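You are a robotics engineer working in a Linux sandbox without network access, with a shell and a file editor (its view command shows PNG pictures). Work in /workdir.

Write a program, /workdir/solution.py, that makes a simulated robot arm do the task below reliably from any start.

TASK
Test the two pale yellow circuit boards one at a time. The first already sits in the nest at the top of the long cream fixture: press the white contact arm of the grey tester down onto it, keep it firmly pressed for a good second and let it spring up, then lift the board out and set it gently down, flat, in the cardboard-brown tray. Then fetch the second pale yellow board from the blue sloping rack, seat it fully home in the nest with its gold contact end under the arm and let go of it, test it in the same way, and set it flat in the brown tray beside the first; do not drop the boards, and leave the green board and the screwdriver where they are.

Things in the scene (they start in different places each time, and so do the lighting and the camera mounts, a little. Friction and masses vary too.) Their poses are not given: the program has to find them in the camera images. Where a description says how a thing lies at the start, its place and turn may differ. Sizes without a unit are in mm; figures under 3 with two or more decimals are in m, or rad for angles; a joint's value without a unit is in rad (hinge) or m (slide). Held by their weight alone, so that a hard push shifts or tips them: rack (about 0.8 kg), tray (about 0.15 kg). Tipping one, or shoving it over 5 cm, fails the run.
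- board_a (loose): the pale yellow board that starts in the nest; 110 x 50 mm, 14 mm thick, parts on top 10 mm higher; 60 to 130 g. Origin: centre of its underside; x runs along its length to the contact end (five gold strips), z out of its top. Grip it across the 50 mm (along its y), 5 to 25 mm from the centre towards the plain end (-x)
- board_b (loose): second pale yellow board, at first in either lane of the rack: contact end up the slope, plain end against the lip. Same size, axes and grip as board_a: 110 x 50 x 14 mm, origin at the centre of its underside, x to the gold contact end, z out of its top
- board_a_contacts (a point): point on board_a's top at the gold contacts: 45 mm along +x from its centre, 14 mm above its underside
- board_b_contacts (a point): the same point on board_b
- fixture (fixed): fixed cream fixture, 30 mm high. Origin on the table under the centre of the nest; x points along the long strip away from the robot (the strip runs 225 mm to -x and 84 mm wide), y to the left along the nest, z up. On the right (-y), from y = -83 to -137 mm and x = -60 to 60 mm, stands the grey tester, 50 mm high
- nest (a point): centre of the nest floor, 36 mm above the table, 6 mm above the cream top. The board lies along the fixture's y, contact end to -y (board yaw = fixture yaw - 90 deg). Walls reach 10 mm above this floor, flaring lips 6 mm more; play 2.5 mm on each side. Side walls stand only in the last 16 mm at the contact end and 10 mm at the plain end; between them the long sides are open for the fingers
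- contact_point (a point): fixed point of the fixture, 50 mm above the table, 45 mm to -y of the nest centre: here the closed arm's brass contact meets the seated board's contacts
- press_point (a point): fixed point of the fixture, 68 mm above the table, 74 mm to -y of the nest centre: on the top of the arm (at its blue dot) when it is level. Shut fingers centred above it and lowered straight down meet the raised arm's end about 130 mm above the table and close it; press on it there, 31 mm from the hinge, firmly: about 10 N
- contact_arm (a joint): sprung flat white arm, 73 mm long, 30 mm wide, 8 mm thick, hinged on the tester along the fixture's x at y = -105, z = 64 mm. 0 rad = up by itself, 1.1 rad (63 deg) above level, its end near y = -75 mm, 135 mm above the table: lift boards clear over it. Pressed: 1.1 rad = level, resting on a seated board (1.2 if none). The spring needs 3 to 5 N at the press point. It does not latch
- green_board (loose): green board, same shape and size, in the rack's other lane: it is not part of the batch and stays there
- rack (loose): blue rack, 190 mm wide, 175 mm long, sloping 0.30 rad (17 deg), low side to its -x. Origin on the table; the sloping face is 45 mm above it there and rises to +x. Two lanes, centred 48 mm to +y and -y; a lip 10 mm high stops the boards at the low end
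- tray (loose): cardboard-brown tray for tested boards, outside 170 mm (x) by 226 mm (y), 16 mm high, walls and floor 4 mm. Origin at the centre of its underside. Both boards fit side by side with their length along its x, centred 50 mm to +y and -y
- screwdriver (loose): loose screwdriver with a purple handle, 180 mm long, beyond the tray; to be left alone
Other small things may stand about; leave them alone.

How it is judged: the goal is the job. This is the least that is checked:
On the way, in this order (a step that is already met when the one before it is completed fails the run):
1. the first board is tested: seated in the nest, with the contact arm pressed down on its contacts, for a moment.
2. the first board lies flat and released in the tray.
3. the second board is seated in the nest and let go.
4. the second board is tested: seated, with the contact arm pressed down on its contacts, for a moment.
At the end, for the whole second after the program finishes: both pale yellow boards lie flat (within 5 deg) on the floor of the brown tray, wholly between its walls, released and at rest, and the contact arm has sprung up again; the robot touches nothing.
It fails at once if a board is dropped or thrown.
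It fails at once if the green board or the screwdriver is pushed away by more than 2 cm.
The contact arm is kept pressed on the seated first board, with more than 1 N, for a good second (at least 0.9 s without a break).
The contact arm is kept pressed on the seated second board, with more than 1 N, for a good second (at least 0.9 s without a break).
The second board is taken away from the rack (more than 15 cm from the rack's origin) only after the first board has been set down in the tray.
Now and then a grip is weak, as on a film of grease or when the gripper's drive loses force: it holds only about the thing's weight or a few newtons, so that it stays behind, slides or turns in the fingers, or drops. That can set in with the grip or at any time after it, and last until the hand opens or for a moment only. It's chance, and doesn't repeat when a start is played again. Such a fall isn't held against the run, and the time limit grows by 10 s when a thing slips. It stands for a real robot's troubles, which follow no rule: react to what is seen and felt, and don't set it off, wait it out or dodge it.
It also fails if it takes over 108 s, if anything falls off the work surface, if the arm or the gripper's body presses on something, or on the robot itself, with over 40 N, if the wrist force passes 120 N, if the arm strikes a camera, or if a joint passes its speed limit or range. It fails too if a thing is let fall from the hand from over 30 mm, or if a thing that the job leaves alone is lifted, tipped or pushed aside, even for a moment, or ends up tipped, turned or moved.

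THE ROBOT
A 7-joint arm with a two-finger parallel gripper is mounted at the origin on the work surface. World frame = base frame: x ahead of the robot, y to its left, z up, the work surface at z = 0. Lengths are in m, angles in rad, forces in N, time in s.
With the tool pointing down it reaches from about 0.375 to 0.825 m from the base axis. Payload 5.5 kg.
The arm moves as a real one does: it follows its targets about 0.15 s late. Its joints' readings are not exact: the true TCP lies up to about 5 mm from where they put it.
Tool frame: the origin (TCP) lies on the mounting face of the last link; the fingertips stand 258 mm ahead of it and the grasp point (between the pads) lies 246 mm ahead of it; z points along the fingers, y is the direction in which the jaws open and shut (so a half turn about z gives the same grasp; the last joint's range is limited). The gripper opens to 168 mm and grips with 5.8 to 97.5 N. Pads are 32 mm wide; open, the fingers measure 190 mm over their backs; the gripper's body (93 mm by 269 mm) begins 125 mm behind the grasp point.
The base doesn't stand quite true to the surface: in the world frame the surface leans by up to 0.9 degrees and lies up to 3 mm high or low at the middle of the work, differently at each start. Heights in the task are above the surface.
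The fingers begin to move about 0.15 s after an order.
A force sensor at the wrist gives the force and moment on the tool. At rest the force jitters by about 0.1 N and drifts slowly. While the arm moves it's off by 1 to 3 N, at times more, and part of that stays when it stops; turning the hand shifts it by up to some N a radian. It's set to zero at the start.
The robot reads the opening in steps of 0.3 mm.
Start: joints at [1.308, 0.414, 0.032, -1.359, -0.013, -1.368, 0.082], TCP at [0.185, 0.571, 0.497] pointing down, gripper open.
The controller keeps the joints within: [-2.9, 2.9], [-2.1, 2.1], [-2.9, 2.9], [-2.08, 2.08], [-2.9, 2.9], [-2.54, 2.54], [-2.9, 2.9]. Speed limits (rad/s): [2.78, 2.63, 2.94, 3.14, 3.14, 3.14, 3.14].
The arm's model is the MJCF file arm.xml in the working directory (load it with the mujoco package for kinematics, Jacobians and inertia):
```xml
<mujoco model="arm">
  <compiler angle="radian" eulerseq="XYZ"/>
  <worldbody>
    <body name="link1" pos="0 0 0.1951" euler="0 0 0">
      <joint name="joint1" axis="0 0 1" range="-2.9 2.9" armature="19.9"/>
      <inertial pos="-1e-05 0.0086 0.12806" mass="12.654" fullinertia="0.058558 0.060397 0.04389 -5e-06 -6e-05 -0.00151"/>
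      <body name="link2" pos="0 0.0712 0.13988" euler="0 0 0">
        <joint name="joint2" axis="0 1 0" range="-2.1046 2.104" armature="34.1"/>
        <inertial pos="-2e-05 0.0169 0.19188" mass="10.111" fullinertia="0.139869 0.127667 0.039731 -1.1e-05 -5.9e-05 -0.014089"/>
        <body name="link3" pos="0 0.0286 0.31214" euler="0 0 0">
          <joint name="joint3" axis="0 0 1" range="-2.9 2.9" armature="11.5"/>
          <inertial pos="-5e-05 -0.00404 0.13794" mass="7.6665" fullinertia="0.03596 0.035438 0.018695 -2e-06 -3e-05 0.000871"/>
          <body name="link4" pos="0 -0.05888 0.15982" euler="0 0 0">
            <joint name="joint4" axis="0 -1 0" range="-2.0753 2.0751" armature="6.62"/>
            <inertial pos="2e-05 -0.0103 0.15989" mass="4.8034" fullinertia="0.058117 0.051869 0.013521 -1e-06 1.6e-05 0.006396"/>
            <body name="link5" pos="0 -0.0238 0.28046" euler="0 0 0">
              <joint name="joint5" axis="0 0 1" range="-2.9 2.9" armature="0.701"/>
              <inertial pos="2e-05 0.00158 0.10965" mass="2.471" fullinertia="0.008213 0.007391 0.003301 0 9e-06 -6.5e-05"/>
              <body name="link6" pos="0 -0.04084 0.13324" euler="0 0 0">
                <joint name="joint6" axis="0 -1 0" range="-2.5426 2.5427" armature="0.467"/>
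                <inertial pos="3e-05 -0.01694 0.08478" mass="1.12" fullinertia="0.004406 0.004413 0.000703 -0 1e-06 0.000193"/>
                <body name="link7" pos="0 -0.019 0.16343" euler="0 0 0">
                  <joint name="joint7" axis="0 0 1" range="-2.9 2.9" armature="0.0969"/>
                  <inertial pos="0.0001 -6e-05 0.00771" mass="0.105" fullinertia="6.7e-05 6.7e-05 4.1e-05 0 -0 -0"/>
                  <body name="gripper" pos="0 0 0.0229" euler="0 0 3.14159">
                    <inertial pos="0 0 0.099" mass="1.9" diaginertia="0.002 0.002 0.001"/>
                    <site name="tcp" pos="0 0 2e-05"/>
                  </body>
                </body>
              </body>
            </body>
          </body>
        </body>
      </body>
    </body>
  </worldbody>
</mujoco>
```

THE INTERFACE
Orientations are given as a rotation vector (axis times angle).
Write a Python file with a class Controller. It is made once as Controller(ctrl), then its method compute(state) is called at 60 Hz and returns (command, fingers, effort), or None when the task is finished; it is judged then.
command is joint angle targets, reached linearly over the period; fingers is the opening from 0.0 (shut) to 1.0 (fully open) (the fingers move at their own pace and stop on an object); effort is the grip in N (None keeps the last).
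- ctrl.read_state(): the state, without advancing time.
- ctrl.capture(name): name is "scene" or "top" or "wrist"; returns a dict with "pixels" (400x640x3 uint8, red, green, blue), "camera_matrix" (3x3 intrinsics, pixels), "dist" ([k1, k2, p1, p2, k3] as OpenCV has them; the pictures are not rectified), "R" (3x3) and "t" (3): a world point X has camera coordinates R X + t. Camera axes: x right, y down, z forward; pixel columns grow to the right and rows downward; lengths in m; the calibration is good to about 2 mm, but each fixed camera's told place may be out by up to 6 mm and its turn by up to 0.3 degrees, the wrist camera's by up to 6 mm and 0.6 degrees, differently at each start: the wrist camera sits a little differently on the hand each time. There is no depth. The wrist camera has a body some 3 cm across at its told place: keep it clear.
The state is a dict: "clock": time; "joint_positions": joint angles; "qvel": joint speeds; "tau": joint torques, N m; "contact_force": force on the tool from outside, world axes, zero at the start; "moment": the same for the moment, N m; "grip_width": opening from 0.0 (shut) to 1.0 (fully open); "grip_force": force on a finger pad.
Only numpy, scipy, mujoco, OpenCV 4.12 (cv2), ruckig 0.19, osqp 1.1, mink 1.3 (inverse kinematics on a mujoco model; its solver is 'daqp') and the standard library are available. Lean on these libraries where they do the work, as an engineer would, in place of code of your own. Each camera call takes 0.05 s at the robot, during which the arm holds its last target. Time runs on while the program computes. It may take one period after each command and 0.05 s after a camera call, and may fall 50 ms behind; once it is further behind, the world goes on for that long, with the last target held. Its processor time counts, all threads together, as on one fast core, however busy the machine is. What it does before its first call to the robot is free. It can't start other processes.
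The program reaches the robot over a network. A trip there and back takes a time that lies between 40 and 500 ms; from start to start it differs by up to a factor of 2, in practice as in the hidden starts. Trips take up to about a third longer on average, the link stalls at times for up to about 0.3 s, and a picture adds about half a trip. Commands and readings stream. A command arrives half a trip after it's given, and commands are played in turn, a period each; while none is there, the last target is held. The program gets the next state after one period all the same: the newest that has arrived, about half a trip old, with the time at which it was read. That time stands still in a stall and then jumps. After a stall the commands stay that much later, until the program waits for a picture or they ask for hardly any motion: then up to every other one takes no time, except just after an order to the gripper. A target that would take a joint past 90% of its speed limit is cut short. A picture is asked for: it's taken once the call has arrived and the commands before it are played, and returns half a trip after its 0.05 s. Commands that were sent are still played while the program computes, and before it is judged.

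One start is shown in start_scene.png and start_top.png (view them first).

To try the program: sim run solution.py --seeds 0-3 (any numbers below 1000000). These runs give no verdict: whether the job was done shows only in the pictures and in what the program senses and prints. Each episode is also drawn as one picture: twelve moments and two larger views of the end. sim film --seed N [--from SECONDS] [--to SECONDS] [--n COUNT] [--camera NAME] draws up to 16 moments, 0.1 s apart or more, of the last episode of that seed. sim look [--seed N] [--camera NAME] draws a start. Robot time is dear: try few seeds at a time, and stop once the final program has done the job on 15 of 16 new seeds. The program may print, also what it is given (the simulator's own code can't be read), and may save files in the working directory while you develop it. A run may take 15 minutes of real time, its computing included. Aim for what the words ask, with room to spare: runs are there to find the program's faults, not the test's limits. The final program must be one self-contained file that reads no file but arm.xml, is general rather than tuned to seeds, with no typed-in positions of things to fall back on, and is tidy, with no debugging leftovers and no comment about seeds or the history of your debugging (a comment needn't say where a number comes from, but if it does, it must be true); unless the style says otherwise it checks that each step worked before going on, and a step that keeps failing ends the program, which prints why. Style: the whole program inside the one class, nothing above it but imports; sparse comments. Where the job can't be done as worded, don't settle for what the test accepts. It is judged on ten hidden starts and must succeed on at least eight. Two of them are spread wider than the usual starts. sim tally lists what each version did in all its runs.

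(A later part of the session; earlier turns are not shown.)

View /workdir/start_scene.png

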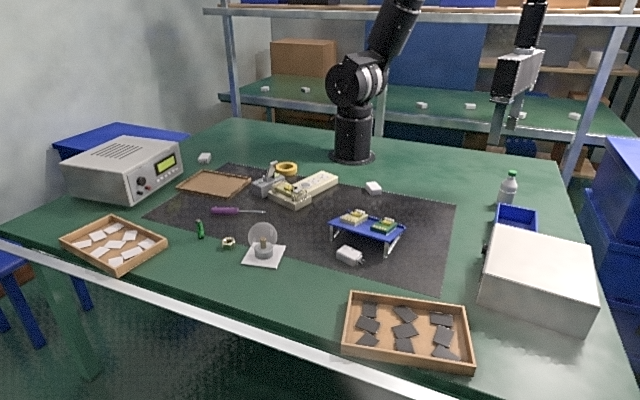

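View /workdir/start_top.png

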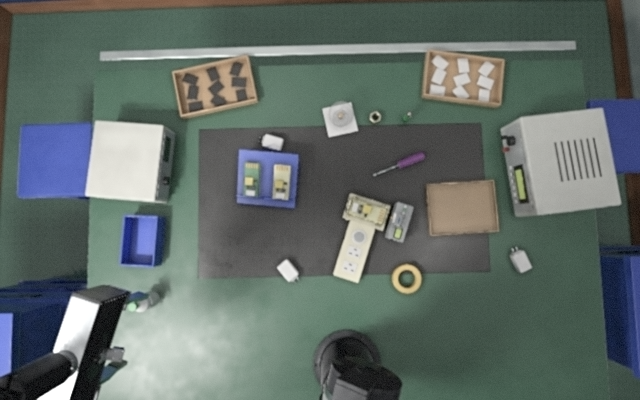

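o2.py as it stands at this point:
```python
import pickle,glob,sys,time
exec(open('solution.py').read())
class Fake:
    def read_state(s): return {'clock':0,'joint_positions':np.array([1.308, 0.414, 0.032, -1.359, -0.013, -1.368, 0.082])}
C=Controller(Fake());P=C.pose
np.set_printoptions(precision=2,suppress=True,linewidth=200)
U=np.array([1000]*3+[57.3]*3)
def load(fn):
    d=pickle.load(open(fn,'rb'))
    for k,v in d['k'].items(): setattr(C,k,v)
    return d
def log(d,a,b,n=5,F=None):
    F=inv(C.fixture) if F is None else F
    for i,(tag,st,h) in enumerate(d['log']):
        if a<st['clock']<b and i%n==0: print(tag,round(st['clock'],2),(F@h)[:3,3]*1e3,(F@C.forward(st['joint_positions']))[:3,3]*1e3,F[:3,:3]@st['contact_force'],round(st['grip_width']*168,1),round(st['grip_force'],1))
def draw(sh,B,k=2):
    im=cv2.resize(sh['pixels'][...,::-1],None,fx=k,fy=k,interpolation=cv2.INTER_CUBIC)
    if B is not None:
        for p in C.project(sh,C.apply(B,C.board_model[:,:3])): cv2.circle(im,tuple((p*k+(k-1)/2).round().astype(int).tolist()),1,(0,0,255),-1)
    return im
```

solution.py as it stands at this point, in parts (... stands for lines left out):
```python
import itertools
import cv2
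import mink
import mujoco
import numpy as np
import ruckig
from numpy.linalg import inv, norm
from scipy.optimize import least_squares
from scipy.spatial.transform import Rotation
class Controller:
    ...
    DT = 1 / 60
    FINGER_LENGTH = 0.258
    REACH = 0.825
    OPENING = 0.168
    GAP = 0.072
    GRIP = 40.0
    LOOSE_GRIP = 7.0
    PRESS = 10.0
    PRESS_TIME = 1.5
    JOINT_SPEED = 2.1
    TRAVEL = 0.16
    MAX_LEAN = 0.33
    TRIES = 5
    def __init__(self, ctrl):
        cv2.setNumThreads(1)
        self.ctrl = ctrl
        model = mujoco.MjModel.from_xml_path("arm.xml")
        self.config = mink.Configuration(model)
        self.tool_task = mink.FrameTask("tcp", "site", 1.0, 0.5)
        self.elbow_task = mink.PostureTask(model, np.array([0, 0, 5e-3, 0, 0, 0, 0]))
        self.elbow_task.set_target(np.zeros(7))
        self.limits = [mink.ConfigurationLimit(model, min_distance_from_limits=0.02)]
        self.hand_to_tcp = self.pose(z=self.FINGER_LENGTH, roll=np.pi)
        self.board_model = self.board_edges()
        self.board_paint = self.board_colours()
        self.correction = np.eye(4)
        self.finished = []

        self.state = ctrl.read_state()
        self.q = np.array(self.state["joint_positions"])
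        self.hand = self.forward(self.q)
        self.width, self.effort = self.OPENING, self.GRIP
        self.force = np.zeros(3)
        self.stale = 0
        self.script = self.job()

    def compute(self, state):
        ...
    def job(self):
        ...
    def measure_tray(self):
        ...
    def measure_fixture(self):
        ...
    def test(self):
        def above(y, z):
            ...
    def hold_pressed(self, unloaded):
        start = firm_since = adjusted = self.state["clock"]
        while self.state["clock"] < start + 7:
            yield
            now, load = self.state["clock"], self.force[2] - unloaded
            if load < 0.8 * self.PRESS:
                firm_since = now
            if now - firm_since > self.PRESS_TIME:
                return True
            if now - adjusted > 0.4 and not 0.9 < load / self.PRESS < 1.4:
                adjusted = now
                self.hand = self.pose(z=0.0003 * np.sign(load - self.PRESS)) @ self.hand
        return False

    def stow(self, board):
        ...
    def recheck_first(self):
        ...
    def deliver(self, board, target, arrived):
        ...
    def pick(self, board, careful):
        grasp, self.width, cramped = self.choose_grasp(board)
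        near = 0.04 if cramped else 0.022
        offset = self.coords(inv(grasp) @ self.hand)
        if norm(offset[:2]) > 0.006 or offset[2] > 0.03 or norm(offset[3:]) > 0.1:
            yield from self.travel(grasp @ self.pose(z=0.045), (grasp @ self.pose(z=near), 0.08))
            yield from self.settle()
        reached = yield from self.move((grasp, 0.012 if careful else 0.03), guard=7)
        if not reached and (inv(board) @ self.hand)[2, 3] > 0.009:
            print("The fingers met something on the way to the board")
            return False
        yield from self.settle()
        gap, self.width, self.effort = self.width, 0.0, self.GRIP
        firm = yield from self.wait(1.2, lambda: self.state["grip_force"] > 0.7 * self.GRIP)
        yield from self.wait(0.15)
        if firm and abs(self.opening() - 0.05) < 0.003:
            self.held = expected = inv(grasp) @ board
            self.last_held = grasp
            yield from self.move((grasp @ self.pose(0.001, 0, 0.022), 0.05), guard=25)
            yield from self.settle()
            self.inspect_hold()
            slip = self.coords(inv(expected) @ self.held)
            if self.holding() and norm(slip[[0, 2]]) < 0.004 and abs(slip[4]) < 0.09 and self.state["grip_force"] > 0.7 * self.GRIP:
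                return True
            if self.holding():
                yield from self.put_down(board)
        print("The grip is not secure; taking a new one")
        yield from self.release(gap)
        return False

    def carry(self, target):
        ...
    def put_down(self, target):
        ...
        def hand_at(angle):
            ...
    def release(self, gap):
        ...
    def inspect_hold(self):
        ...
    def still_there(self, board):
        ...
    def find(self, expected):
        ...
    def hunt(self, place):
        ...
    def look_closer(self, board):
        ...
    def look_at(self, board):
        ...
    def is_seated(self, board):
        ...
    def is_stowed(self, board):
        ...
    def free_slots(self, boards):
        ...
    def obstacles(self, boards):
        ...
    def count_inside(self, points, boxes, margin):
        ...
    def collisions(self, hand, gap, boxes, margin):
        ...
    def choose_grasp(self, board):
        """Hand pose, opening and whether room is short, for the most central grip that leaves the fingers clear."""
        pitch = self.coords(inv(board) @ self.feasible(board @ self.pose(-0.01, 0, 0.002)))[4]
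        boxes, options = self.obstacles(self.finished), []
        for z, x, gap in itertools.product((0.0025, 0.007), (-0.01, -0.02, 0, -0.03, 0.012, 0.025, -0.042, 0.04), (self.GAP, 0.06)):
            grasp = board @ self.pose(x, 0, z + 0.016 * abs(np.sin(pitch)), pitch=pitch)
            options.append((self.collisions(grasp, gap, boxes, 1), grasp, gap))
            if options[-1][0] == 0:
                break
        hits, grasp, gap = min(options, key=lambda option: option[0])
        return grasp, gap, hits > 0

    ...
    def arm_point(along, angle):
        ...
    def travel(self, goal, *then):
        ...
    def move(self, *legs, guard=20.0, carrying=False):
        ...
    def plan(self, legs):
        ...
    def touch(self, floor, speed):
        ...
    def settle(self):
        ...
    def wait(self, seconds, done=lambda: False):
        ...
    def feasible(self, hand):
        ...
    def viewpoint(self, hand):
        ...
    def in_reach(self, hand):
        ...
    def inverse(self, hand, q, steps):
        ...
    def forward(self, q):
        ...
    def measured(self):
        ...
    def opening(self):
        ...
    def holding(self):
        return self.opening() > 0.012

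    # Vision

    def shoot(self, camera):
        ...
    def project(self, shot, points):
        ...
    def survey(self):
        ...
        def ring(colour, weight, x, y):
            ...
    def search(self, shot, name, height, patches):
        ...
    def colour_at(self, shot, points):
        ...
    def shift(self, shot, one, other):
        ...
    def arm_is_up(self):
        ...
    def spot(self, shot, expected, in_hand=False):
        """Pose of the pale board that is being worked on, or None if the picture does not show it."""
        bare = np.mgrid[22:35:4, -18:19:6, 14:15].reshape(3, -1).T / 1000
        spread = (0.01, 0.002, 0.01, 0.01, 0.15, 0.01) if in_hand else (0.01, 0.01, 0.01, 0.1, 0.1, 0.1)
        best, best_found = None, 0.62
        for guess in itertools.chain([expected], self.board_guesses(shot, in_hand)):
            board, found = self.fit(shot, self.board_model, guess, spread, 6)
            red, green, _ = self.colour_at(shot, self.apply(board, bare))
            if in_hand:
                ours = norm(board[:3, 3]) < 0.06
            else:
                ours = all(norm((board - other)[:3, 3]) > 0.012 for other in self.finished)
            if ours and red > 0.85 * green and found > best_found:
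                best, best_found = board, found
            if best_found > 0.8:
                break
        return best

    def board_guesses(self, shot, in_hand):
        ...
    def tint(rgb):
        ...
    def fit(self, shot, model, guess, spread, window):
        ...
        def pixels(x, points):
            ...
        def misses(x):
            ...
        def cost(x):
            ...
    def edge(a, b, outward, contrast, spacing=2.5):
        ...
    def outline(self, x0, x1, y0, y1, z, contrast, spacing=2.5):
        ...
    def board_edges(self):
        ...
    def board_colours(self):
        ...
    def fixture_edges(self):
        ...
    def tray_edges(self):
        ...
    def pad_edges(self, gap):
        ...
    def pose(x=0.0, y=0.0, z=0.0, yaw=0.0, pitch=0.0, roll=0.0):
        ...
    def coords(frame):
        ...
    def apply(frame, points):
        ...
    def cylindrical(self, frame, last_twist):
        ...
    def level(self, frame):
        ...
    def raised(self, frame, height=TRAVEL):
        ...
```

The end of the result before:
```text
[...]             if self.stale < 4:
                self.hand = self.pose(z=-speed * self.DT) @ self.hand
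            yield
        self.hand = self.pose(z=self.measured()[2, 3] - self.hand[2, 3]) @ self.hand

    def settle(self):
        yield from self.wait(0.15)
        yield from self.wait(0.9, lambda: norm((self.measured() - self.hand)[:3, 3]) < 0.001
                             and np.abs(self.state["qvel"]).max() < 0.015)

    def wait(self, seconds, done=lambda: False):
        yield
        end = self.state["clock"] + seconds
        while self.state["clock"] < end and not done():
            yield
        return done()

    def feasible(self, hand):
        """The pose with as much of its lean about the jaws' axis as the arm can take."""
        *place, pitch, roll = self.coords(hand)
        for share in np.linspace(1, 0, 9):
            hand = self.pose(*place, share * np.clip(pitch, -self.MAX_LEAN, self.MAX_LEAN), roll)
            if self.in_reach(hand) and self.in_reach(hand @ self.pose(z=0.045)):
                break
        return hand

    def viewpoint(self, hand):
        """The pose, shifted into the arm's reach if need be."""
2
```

```bash
cd /workdir; python - <<'E'
s=open('solution.py').read()
def R(a,b,n=1):
    global s
    assert s.count(a)==n,(a,s.count(a))
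    s=s.replace(a,b)
R("""        firm = yield from self.wait(1.2, lambda: self.state["grip_force"] > 0.7 * self.GRIP)""","""        firm = yield from self.wait(1.2, self.gripping)""")
R("""if self.holding() and norm(slip[[0, 2]]) < 0.004 and abs(slip[4]) < 0.09 and self.state["grip_force"] > 0.7 * self.GRIP:
                return True
            if self.holding():
                yield from self.put_down(board)
""","""if self.gripping() and norm(slip[[0, 2]]) < 0.004 and abs(slip[4]) < 0.09:
                return True
            if self.holding() and not (yield from self.put_down(board)):
                # It cannot be put back, and must not be let go up here.
                return True
""")
R("""        return self.opening() > 0.012
""","""        return self.opening() > 0.012

    def gripping(self):
        return self.holding() and self.state["grip_force"] > 0.7 * self.GRIP
""")
R("best, best_found = None, 0.62","best, best_found = None, 0.5 if in_hand else 0.65")
R("""        self.finished = []
""","""        self.mount = self.last_row = None
        self.fixture = self.nest = self.tray = self.slope = self.green_board = None
        self.held = self.last_held = None
        self.finished = []
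""")
R("""        for z, x, gap in itertools.product((0.0025, 0.007), (-0.01, -0.02, 0, -0.03, 0.012, 0.025, -0.042, 0.04), (self.GAP, 0.06)):""",
"""        places = (-0.01, -0.02, 0, -0.03, 0.012, 0.025, -0.042, 0.04)
        for z, x, gap in itertools.product((0.0025, 0.007), places, (self.GAP, 0.06)):""")
R("""            if now - firm_since > self.PRESS_TIME:
""","""            if now - firm_since > self.PRESS_TIME:
                print(f"The contact arm was held down with {load:.0f} N")
""")
open('solution.py','w').write(s)
E
sim run solution.py --seeds 2000-2007
```

```text
seed 2000: ran (80.21 s, 0.49 s of it while the program computed)
  peaks (forces smoothed over 0.04 s; joint_speed as a share of its limit): {'wrist_N': 15.4, 'joint_speed': 0.62}
  printed:
    The contact arm was held down with 14 N
    The contact arm was held down with 14 N
    Both boards are tested and lie in the tray
seed 2001: ran (82.41 s, 0.46 s of it while the program computed)
  peaks (forces smoothed over 0.04 s; joint_speed as a share of its limit): {'wrist_N': 27.57, 'joint_speed': 0.61}
  printed:
    The contact arm was held down with 9 N
    The contact arm was held down with 8 N
    Both boards are tested and lie in the tray
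seed 2002: ran (81.04 s, 0.52 s of it while the program computed)
  peaks (forces smoothed over 0.04 s; joint_speed as a share of its limit): {'wrist_N': 25.44, 'joint_speed': 0.62}
  printed:
    The contact arm was held down with 15 N
    The contact arm was held down with 9 N
    Both boards are tested and lie in the tray
seed 2003: ran (87.89 s, 0.38 s of it while the program computed)
  peaks (forces smoothed over 0.04 s; joint_speed as a share of its limit): {'wrist_N': 23.25, 'joint_speed': 0.62}
  printed:
    The contact arm was held down with 16 N
    The grip is not secure; taking a new one
    The contact arm was held down with 14 N
    Both boards are tested and lie in the tray
seed 2004: ran (84.6 s, 0.6 s of it while the program computed)
  peaks (forces smoothed over 0.04 s; joint_speed as a share of its limit): {'wrist_N': 17.06, 'joint_speed': 0.62}
  printed:
    The contact arm was held down with 9 N
    The contact arm was held down with 11 N
    Both boards are tested and lie in the tray
seed 2005: ran (95.43 s, 0.53 s of it while the program computed)
  peaks (forces smoothed over 0.04 s; joint_speed as a share of its limit): {'wrist_N': 21.39, 'joint_speed': 0.62}
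  printed:
    The contact arm was held down with 10 N
    The contact arm was held down with 9 N
    The grip is not secure; taking a new one
    Both boards are tested and lie in the tray
seed 2006: ran (82.4 s, 0.36 s of it while the program computed)
  peaks (forces smoothed over 0.04 s; joint_speed as a share of its limit): {'wrist_N': 20.51, 'joint_speed': 0.62}
  printed:
    The contact arm was held down with 11 N
    The contact arm was held down with 10 N
    Both boards are tested and lie in the tray
seed 2007: ran (80.52 s, 0.74 s of it while the program computed)
  peaks (forces smoothed over 0.04 s; joint_speed as a share of its limit): {'wrist_N': 12.53, 'joint_speed': 0.63}
  printed:
    The contact arm was held down with 12 N
    The contact arm was held down with 10 N
    Both boards are tested and lie in the tray
seed 2000 drawn, picture: /workdir/pics/film_43_2000.png
seed 2001 drawn, picture: /workdir/pics/film_43_2001.png
seed 2002 drawn, picture: /workdir/pics/film_43_2002.png
seed 2003 drawn, picture: /workdir/pics/film_43_2003.png
seed 2004 drawn, picture: /workdir/pics/film_43_2004.png
seed 2005 drawn, picture: /workdir/pics/film_43_2005.png
seed 2006 drawn, picture: /workdir/pics/film_43_2006.png
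seed 2007 drawn, picture: /workdir/pics/film_43_2007.png
8 run
```

```bash
cd /workdir; sim run solution.py --seeds 2008-2015 | grep -v drawn; python - <<'E'
import cv2,glob,numpy as np
im=[cv2.resize(cv2.imread(sorted(glob.glob(f'pics/film_*_{s}.png'))[-1])[675:],None,fx=.7,fy=.7,interpolation=cv2.INTER_AREA)[:250] for s in range(2000,2016)]
cv2.imwrite('m.jpg',np.vstack([np.hstack(im[i:i+2]) for i in range(0,16,2)]))
E
```

View /workdir/m.jpg

```text
seed 2008: ran (86.47 s, 0.72 s of it while the program computed)
  peaks (forces smoothed over 0.04 s; joint_speed as a share of its limit): {'wrist_N': 21.32, 'joint_speed': 0.62}
  printed:
    The contact arm was held down with 11 N
    The contact arm was held down with 11 N
    Both boards are tested and lie in the tray
seed 2009: ran (79.96 s, 0.67 s of it while the program computed)
  peaks (forces smoothed over 0.04 s; joint_speed as a share of its limit): {'wrist_N': 14.9, 'joint_speed': 0.62}
  printed:
    The contact arm was held down with 10 N
    The contact arm was held down with 9 N
    Both boards are tested and lie in the tray
seed 2010: ran (7.15 s, 0.47 s of it while the program computed)
  peaks (forces smoothed over 0.04 s; joint_speed as a share of its limit): {'wrist_N': 5.51, 'joint_speed': 0.49}
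  printed:
    Stopped: the wrist camera cannot make out the tray and the finger pads
seed 2011: ran (80.43 s, 0.4 s of it while the program computed)
  peaks (forces smoothed over 0.04 s; joint_speed as a share of its limit): {'wrist_N': 23.31, 'joint_speed': 0.61}
  printed:
    The contact arm was held down with 10 N
    The contact arm was held down with 11 N
    Both boards are tested and lie in the tray
seed 2012: ran (80.28 s, 0.75 s of it while the program computed)
  peaks (forces smoothed over 0.04 s; joint_speed as a share of its limit): {'wrist_N': 16.11, 'joint_speed': 0.62}
  printed:
    The contact arm was held down with 11 N
    The contact arm was held down with 14 N
    Both boards are tested and lie in the tray
seed 2013: ran (82.88 s, 0.62 s of it while the program computed)
  peaks (forces smoothed over 0.04 s; joint_speed as a share of its limit): {'wrist_N': 13.79, 'joint_speed': 0.62}
  printed:
    The contact arm was held down with 9 N
    The contact arm was held down with 13 N
    Both boards are tested and lie in the tray
seed 2014: ran (82.83 s, 0.62 s of it while the program computed)
  peaks (forces smoothed over 0.04 s; joint_speed as a share of its limit): {'wrist_N': 20.73, 'joint_speed': 0.61}
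  printed:
    The contact arm was held down with 12 N
    The contact arm was held down with 10 N
    Both boards are tested and lie in the tray
seed 2015: ran (79.96 s, 0.27 s of it while the program computed)
  peaks (forces smoothed over 0.04 s; joint_speed as a share of its limit): {'wrist_N': 19.08, 'joint_speed': 0.62}
  printed:
    The contact arm was held down with 18 N
    The contact arm was held down with 18 N
    Both boards are tested and lie in the tray
8 run
```

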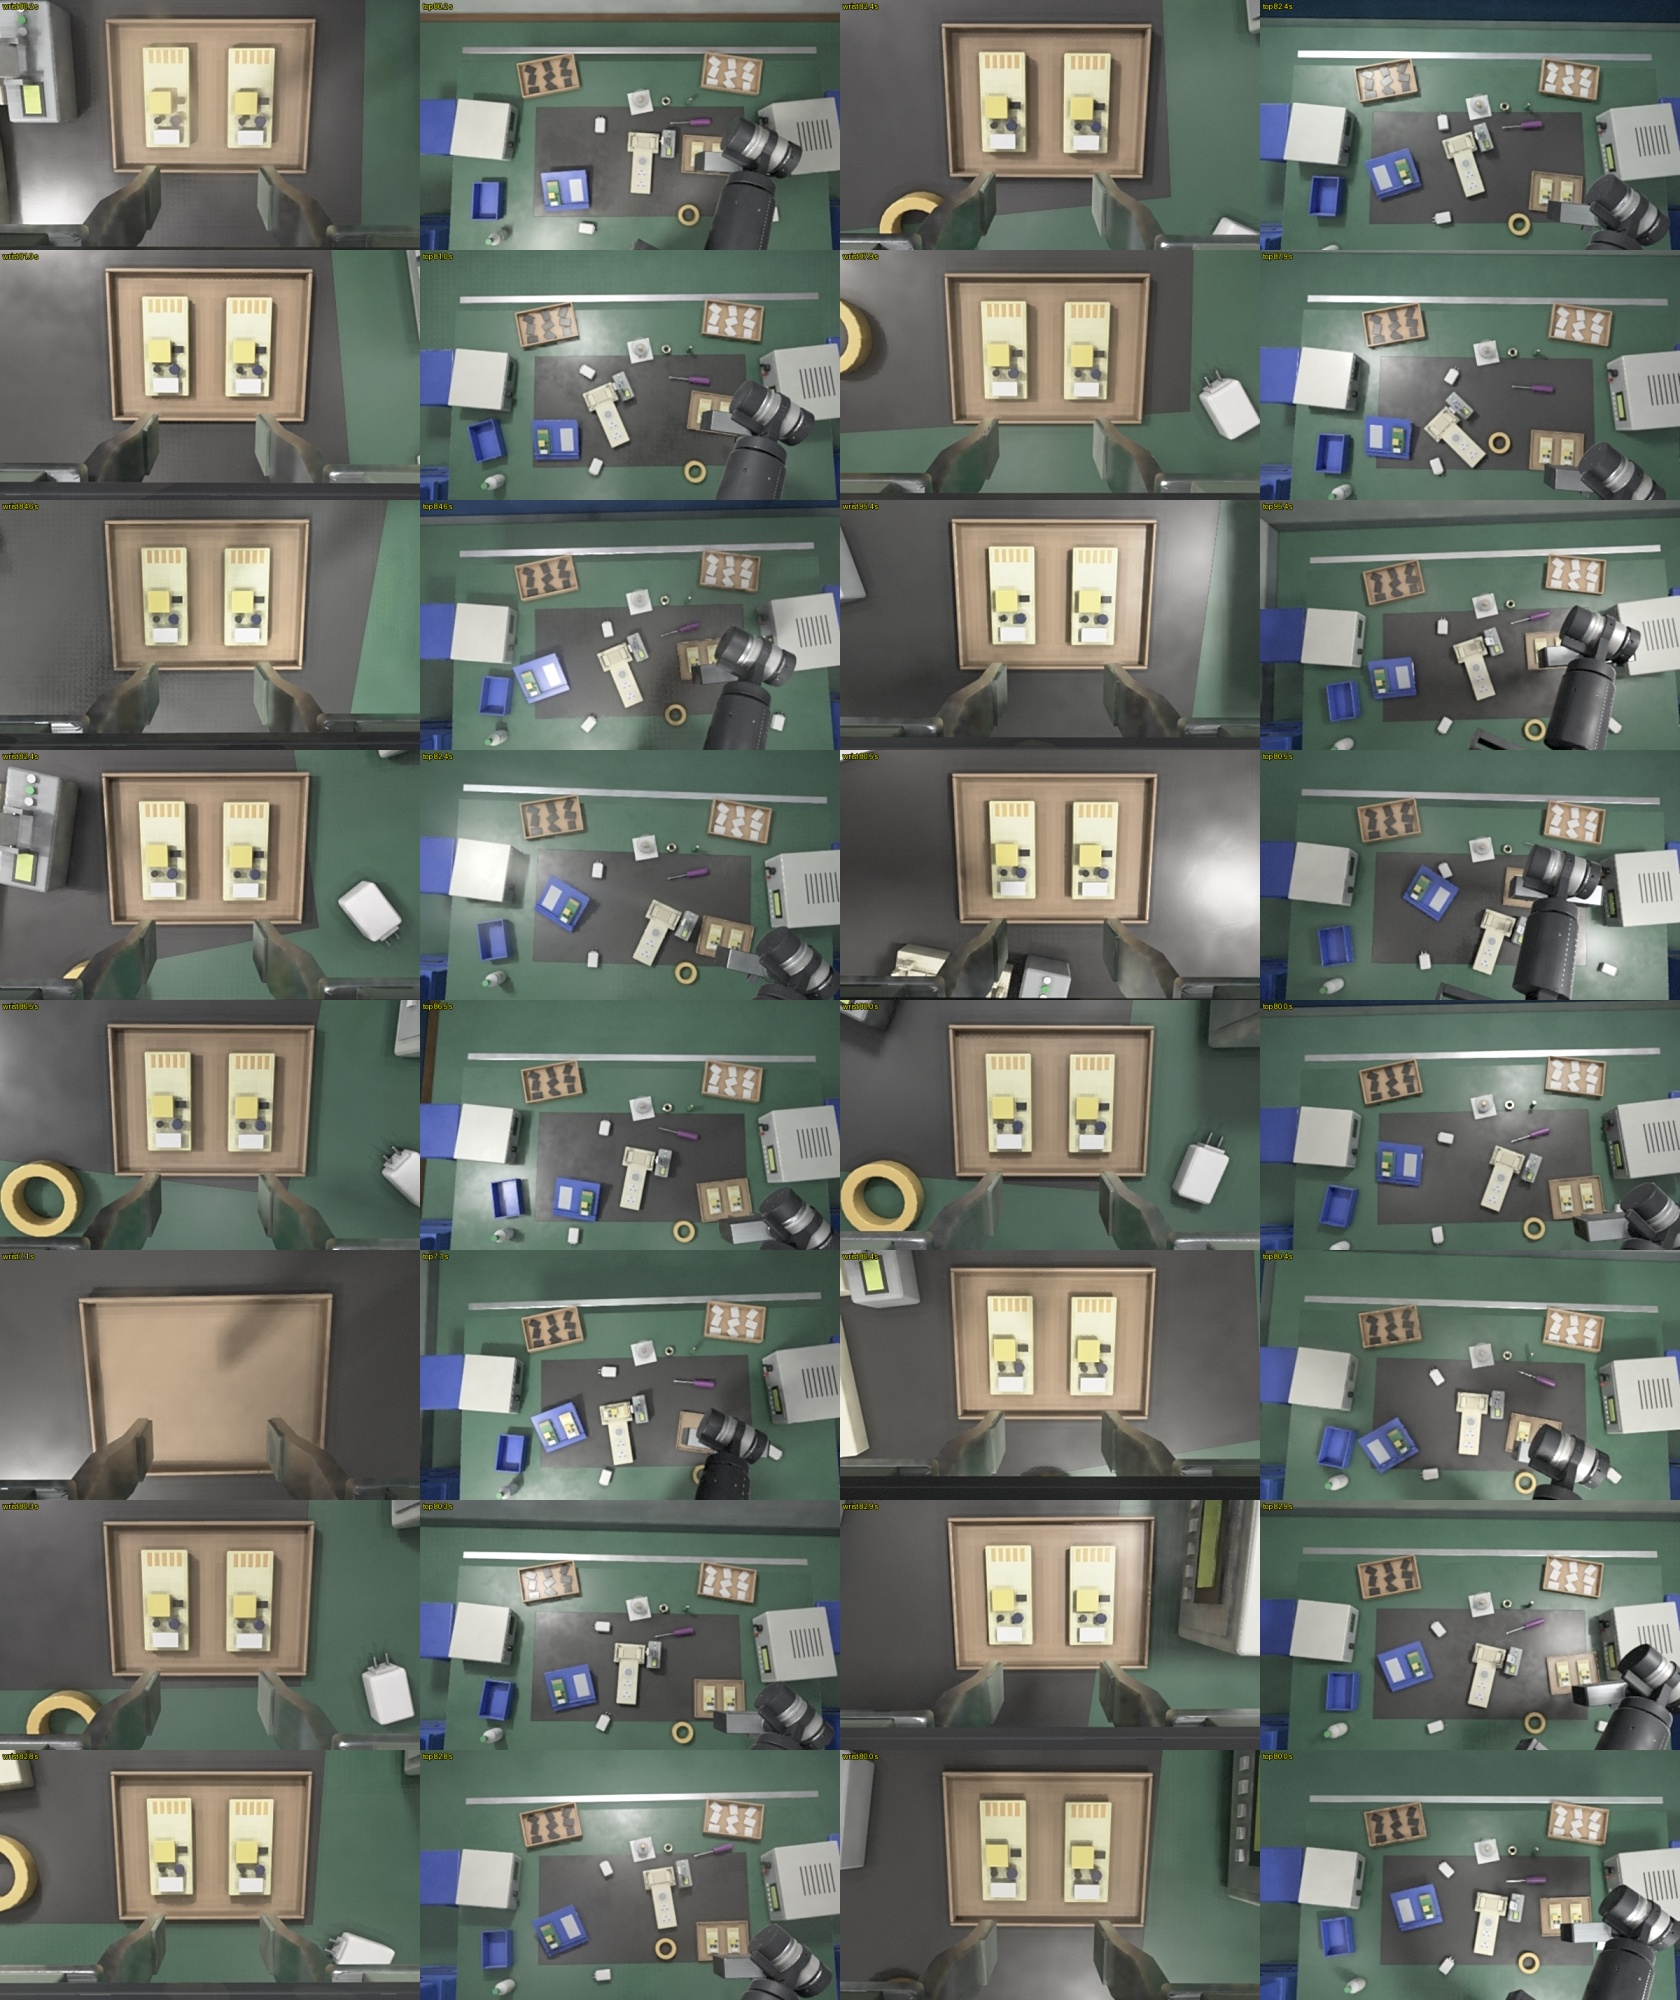

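```bash
cd /workdir; f=$(sim film --seed 2010 --from 4.2 --to 4.3 --n 1 --camera wrist | sed 's/picture: //'); g=$(sim look --seed 2010 --camera wrist | sed 's/picture: //'); python - $f $g <<'E'
from o2 import *
d=load('d/r_746045.pkl');im=cv2.imread(sys.argv[1]);print(im.shape)
green=cv2.imread(sys.argv[2])[250:,:,1].astype(float);dk=np.median(green[:-3]-green[3:],axis=1)
C.last_row=248+np.argmax(dk>.5*dk.max());print('last_row',C.last_row)
im=cv2.imread(sorted(glob.glob('pics/film_*_2010.png'))[-1])[675:,:600];print(im.shape)
a=cv2.resize(im,(533,400),interpolation=cv2.INTER_AREA);a=cv2.copyMakeBorder(a,0,0,53,54,cv2.BORDER_REPLICATE)
sh=dict(d['shots'][2][1],pixels=a[...,::-1].copy(),view=C.mount)
T,q=C.fit(sh,C.pad_edges(.085),P(),(0.005,0.005,0.005,0.01,0.001,0.001),18);print('pads',C.coords(T)*U,q)
sh['view']=C.mount@T@inv(P(-.02,0,.08))
for dx,dy,dz in itertools.product((0,.004),(-.004,0,.004),(0,-.006)):
    T,q=C.fit(sh,C.tray_edges(),P(dx,dy,dz),(0.01,0.01,0.006,0.05,0.008,0.008),28);print('tray',C.coords(T)*U,round(q,2))
E
sim tally | tail -25; grep -n -i "seed\|dbg\|open(" solution.py; mkdir -p dev; mv base.py p?.py t?.py o*.py dbg*.py inj_*.py tmp_s.py looks.txt m*.jpg m*.png d dev/; rm -rf __pycache__; ls
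```

```text
(450, 1200, 3)
last_row 316
(450, 600, 3)
pads [-2.86  0.47 -7.52  0.07 -0.    0.  ] 0.6097560975609756
tray [ 6.13  2.47 -6.93  0.84 -0.57  0.07] 0.83
tray [ 6.13  2.48 -6.91  0.83 -0.55  0.07] 0.83
tray [ 6.13  2.49 -6.95  0.84 -0.52  0.07] 0.83
tray [ 6.13  2.47 -6.91  0.84 -0.56  0.07] 0.83
tray [ 6.13  2.48 -6.91  0.83 -0.54  0.07] 0.83
tray [ 6.13  2.46 -6.93  0.84 -0.54  0.07] 0.83
tray [ 6.13  2.47 -6.9   0.83 -0.55  0.08] 0.83
tray [ 6.13  2.47 -6.91  0.83 -0.56  0.07] 0.83
tray [ 6.13  2.47 -6.9   0.84 -0.56  0.07] 0.83
tray [ 6.13  2.46 -6.93  0.84 -0.53  0.09] 0.83
tray [ 6.13  2.48 -6.93  0.83 -0.55  0.06] 0.83
tray [ 6.13  2.48 -6.92  0.83 -0.55  0.06] 0.83
version 1, p0.py: 2 runs, on seeds 1-2; peak wrist force 0 N, highest fall 0 mm, largest shift of a thing to be left alone 0 mm
version 2, p1.py: 2 runs, on seeds 2-3; peak wrist force 5 N, highest fall 0 mm, largest shift of a thing to be left alone 0 mm
version 3, p2.py: 2 runs, on seeds 4-5; peak wrist force 121 N, highest fall 0 mm, largest shift of a thing to be left alone 0 mm
version 4, p2.py: 2 runs, on seeds 4-5; peak wrist force 45 N, highest fall 0 mm, largest shift of a thing to be left alone 0 mm
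version 5, dbg.py: 4 runs, on seeds 0-3; peak wrist force 21 N, highest fall 0 mm, largest shift of a thing to be left alone 1 mm
version 6, dbg.py: 6 runs, on seeds 4-9; peak wrist force 28 N, highest fall 0 mm, largest shift of a thing to be left alone 5 mm
version 7, dbg2.py: 2 runs, on seeds 10-11; peak wrist force 13 N, highest fall 88 mm, largest shift of a thing to be left alone 1 mm
version 8, dbg2.py: 2 runs, on seeds 2-3; peak wrist force 14 N, highest fall 0 mm, largest shift of a thing to be left alone 2 mm
version 9, dbg3.py: 3 runs, on seeds 12-14; peak wrist force 26 N, highest fall 131 mm, largest shift of a thing to be left alone 11 mm
version 10, dbg.py: 6 runs, on seeds 102-103,106,118,121,134; peak wrist force 37 N, highest fall 0 mm, largest shift of a thing to be left alone 12 mm
version 11, dbg.py: 4 runs, on seeds 102-103,106,117; peak wrist force 26 N, highest fall 0 mm, largest shift of a thing to be left alone 1 mm
version 12, solution.py as it stands: 16 runs, on seeds 2000-2015; peak wrist force 28 N, highest fall 0 mm, largest shift of a thing to be left alone 0 mm
arm.xml
dev
pics
solution.py
start_scene.png
start_top.png
```

```bash
cd /workdir; PYTHONDONTWRITEBYTECODE=1 PYTHONPATH=dev python - <<'E'
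from o2 import *
d=load('dev/d/r_2008333.pkl')
sh,e,_,truth,fin=[s for s in d['spots'] if s[3] is not None and norm((s[1]-s[3])[:3,3])>.15][0]
V=inv(C.correction)@sh['view'];C.ctrl.capture=lambda n:dict(sh,R=V[:3,:3],t=V[:3,3]);C.finished=fin
def job():
    b=yield from C.hunt(e);print('found, off by',C.coords(inv(truth)@b)*U)
C.script=job();t=0
while C.compute(dict(clock=t,joint_positions=C.q,qvel=np.zeros(7),contact_force=np.zeros(3),grip_width=C.width/.168,grip_force=0)): t+=1/60
print(round(t,1),'s')
E
```

```text
Traceback (most recent call last):
  File "<stdin>", line 1, in <module>
  File "/workdir/dev/o2.py", line 2, in <module>
    exec(open('solution.py').read())
    ~~~~^^^^^^^^^^^^^^^^^^^^^^^^^^^^
  File "<string>", line 3, in <module>
ModuleNotFoundError: No module named 'cv2'
```

```bash
cd /workdir; python -B - <<'E'
exec(open('dev/o2.py').read())
d=load('dev/d/r_2008333.pkl')
sh,e,_,truth,fin=[s for s in d['spots'] if s[3] is not None and norm((s[1]-s[3])[:3,3])>.15][0]
V=inv(C.correction)@sh['view'];C.ctrl.capture=lambda n:dict(sh,R=V[:3,:3],t=V[:3,3]);C.finished=fin
def job():
    b=yield from C.hunt(e);print('found, off by',C.coords(inv(truth)@b)*U)
C.script=job();t=0
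while C.compute(dict(clock=t,joint_positions=C.q,qvel=np.zeros(7),contact_force=np.zeros(3),grip_width=C.width/.168,grip_force=0)): t+=1/60
print(round(t,1),'s')
E
```

```text
Traceback (most recent call last):
ValueError: not enough values to unpack (expected 2, got 0)

During handling of the above exception, another exception occurred:

Traceback (most recent call last):
  File "<stdin>", line 8, in <module>
  File "<string>", line 65, in compute
  File "<stdin>", line 6, in job
  File "<string>", line 317, in hunt
  File "<string>", line 321, in look_closer
  File "<string>", line 326, in look_at
  File "<string>", line 373, in collisions
  File "<string>", line 366, in count_inside
numpy.linalg.LinAlgError: 0-dimensional array given. Array must be at least two-dimensional
```

```bash
cd /workdir; python -B - <<'E'
exec(open('dev/o2.py').read())
d=load('dev/d/r_2008333.pkl');C.green_board=C.slope@P(-.015,.048)
sh,e,_,truth,fin=[s for s in d['spots'] if s[3] is not None and norm((s[1]-s[3])[:3,3])>.15][0]
V=inv(C.correction)@sh['view'];C.ctrl.capture=lambda n:dict(sh,R=V[:3,:3],t=V[:3,3]);C.finished=fin
def job():
    b=yield from C.hunt(e);print('found, off by',C.coords(inv(truth)@b)*U)
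C.script=job();t=0
while C.compute(dict(clock=t,joint_positions=C.q,qvel=np.zeros(7),contact_force=np.zeros(3),grip_width=C.width/.168,grip_force=0)): t+=1/60
print(round(t,1),'s')
E
```

```text
found, off by [-0.19  0.73 -0.64 -0.23 -0.02  1.68]
3.4 s
```

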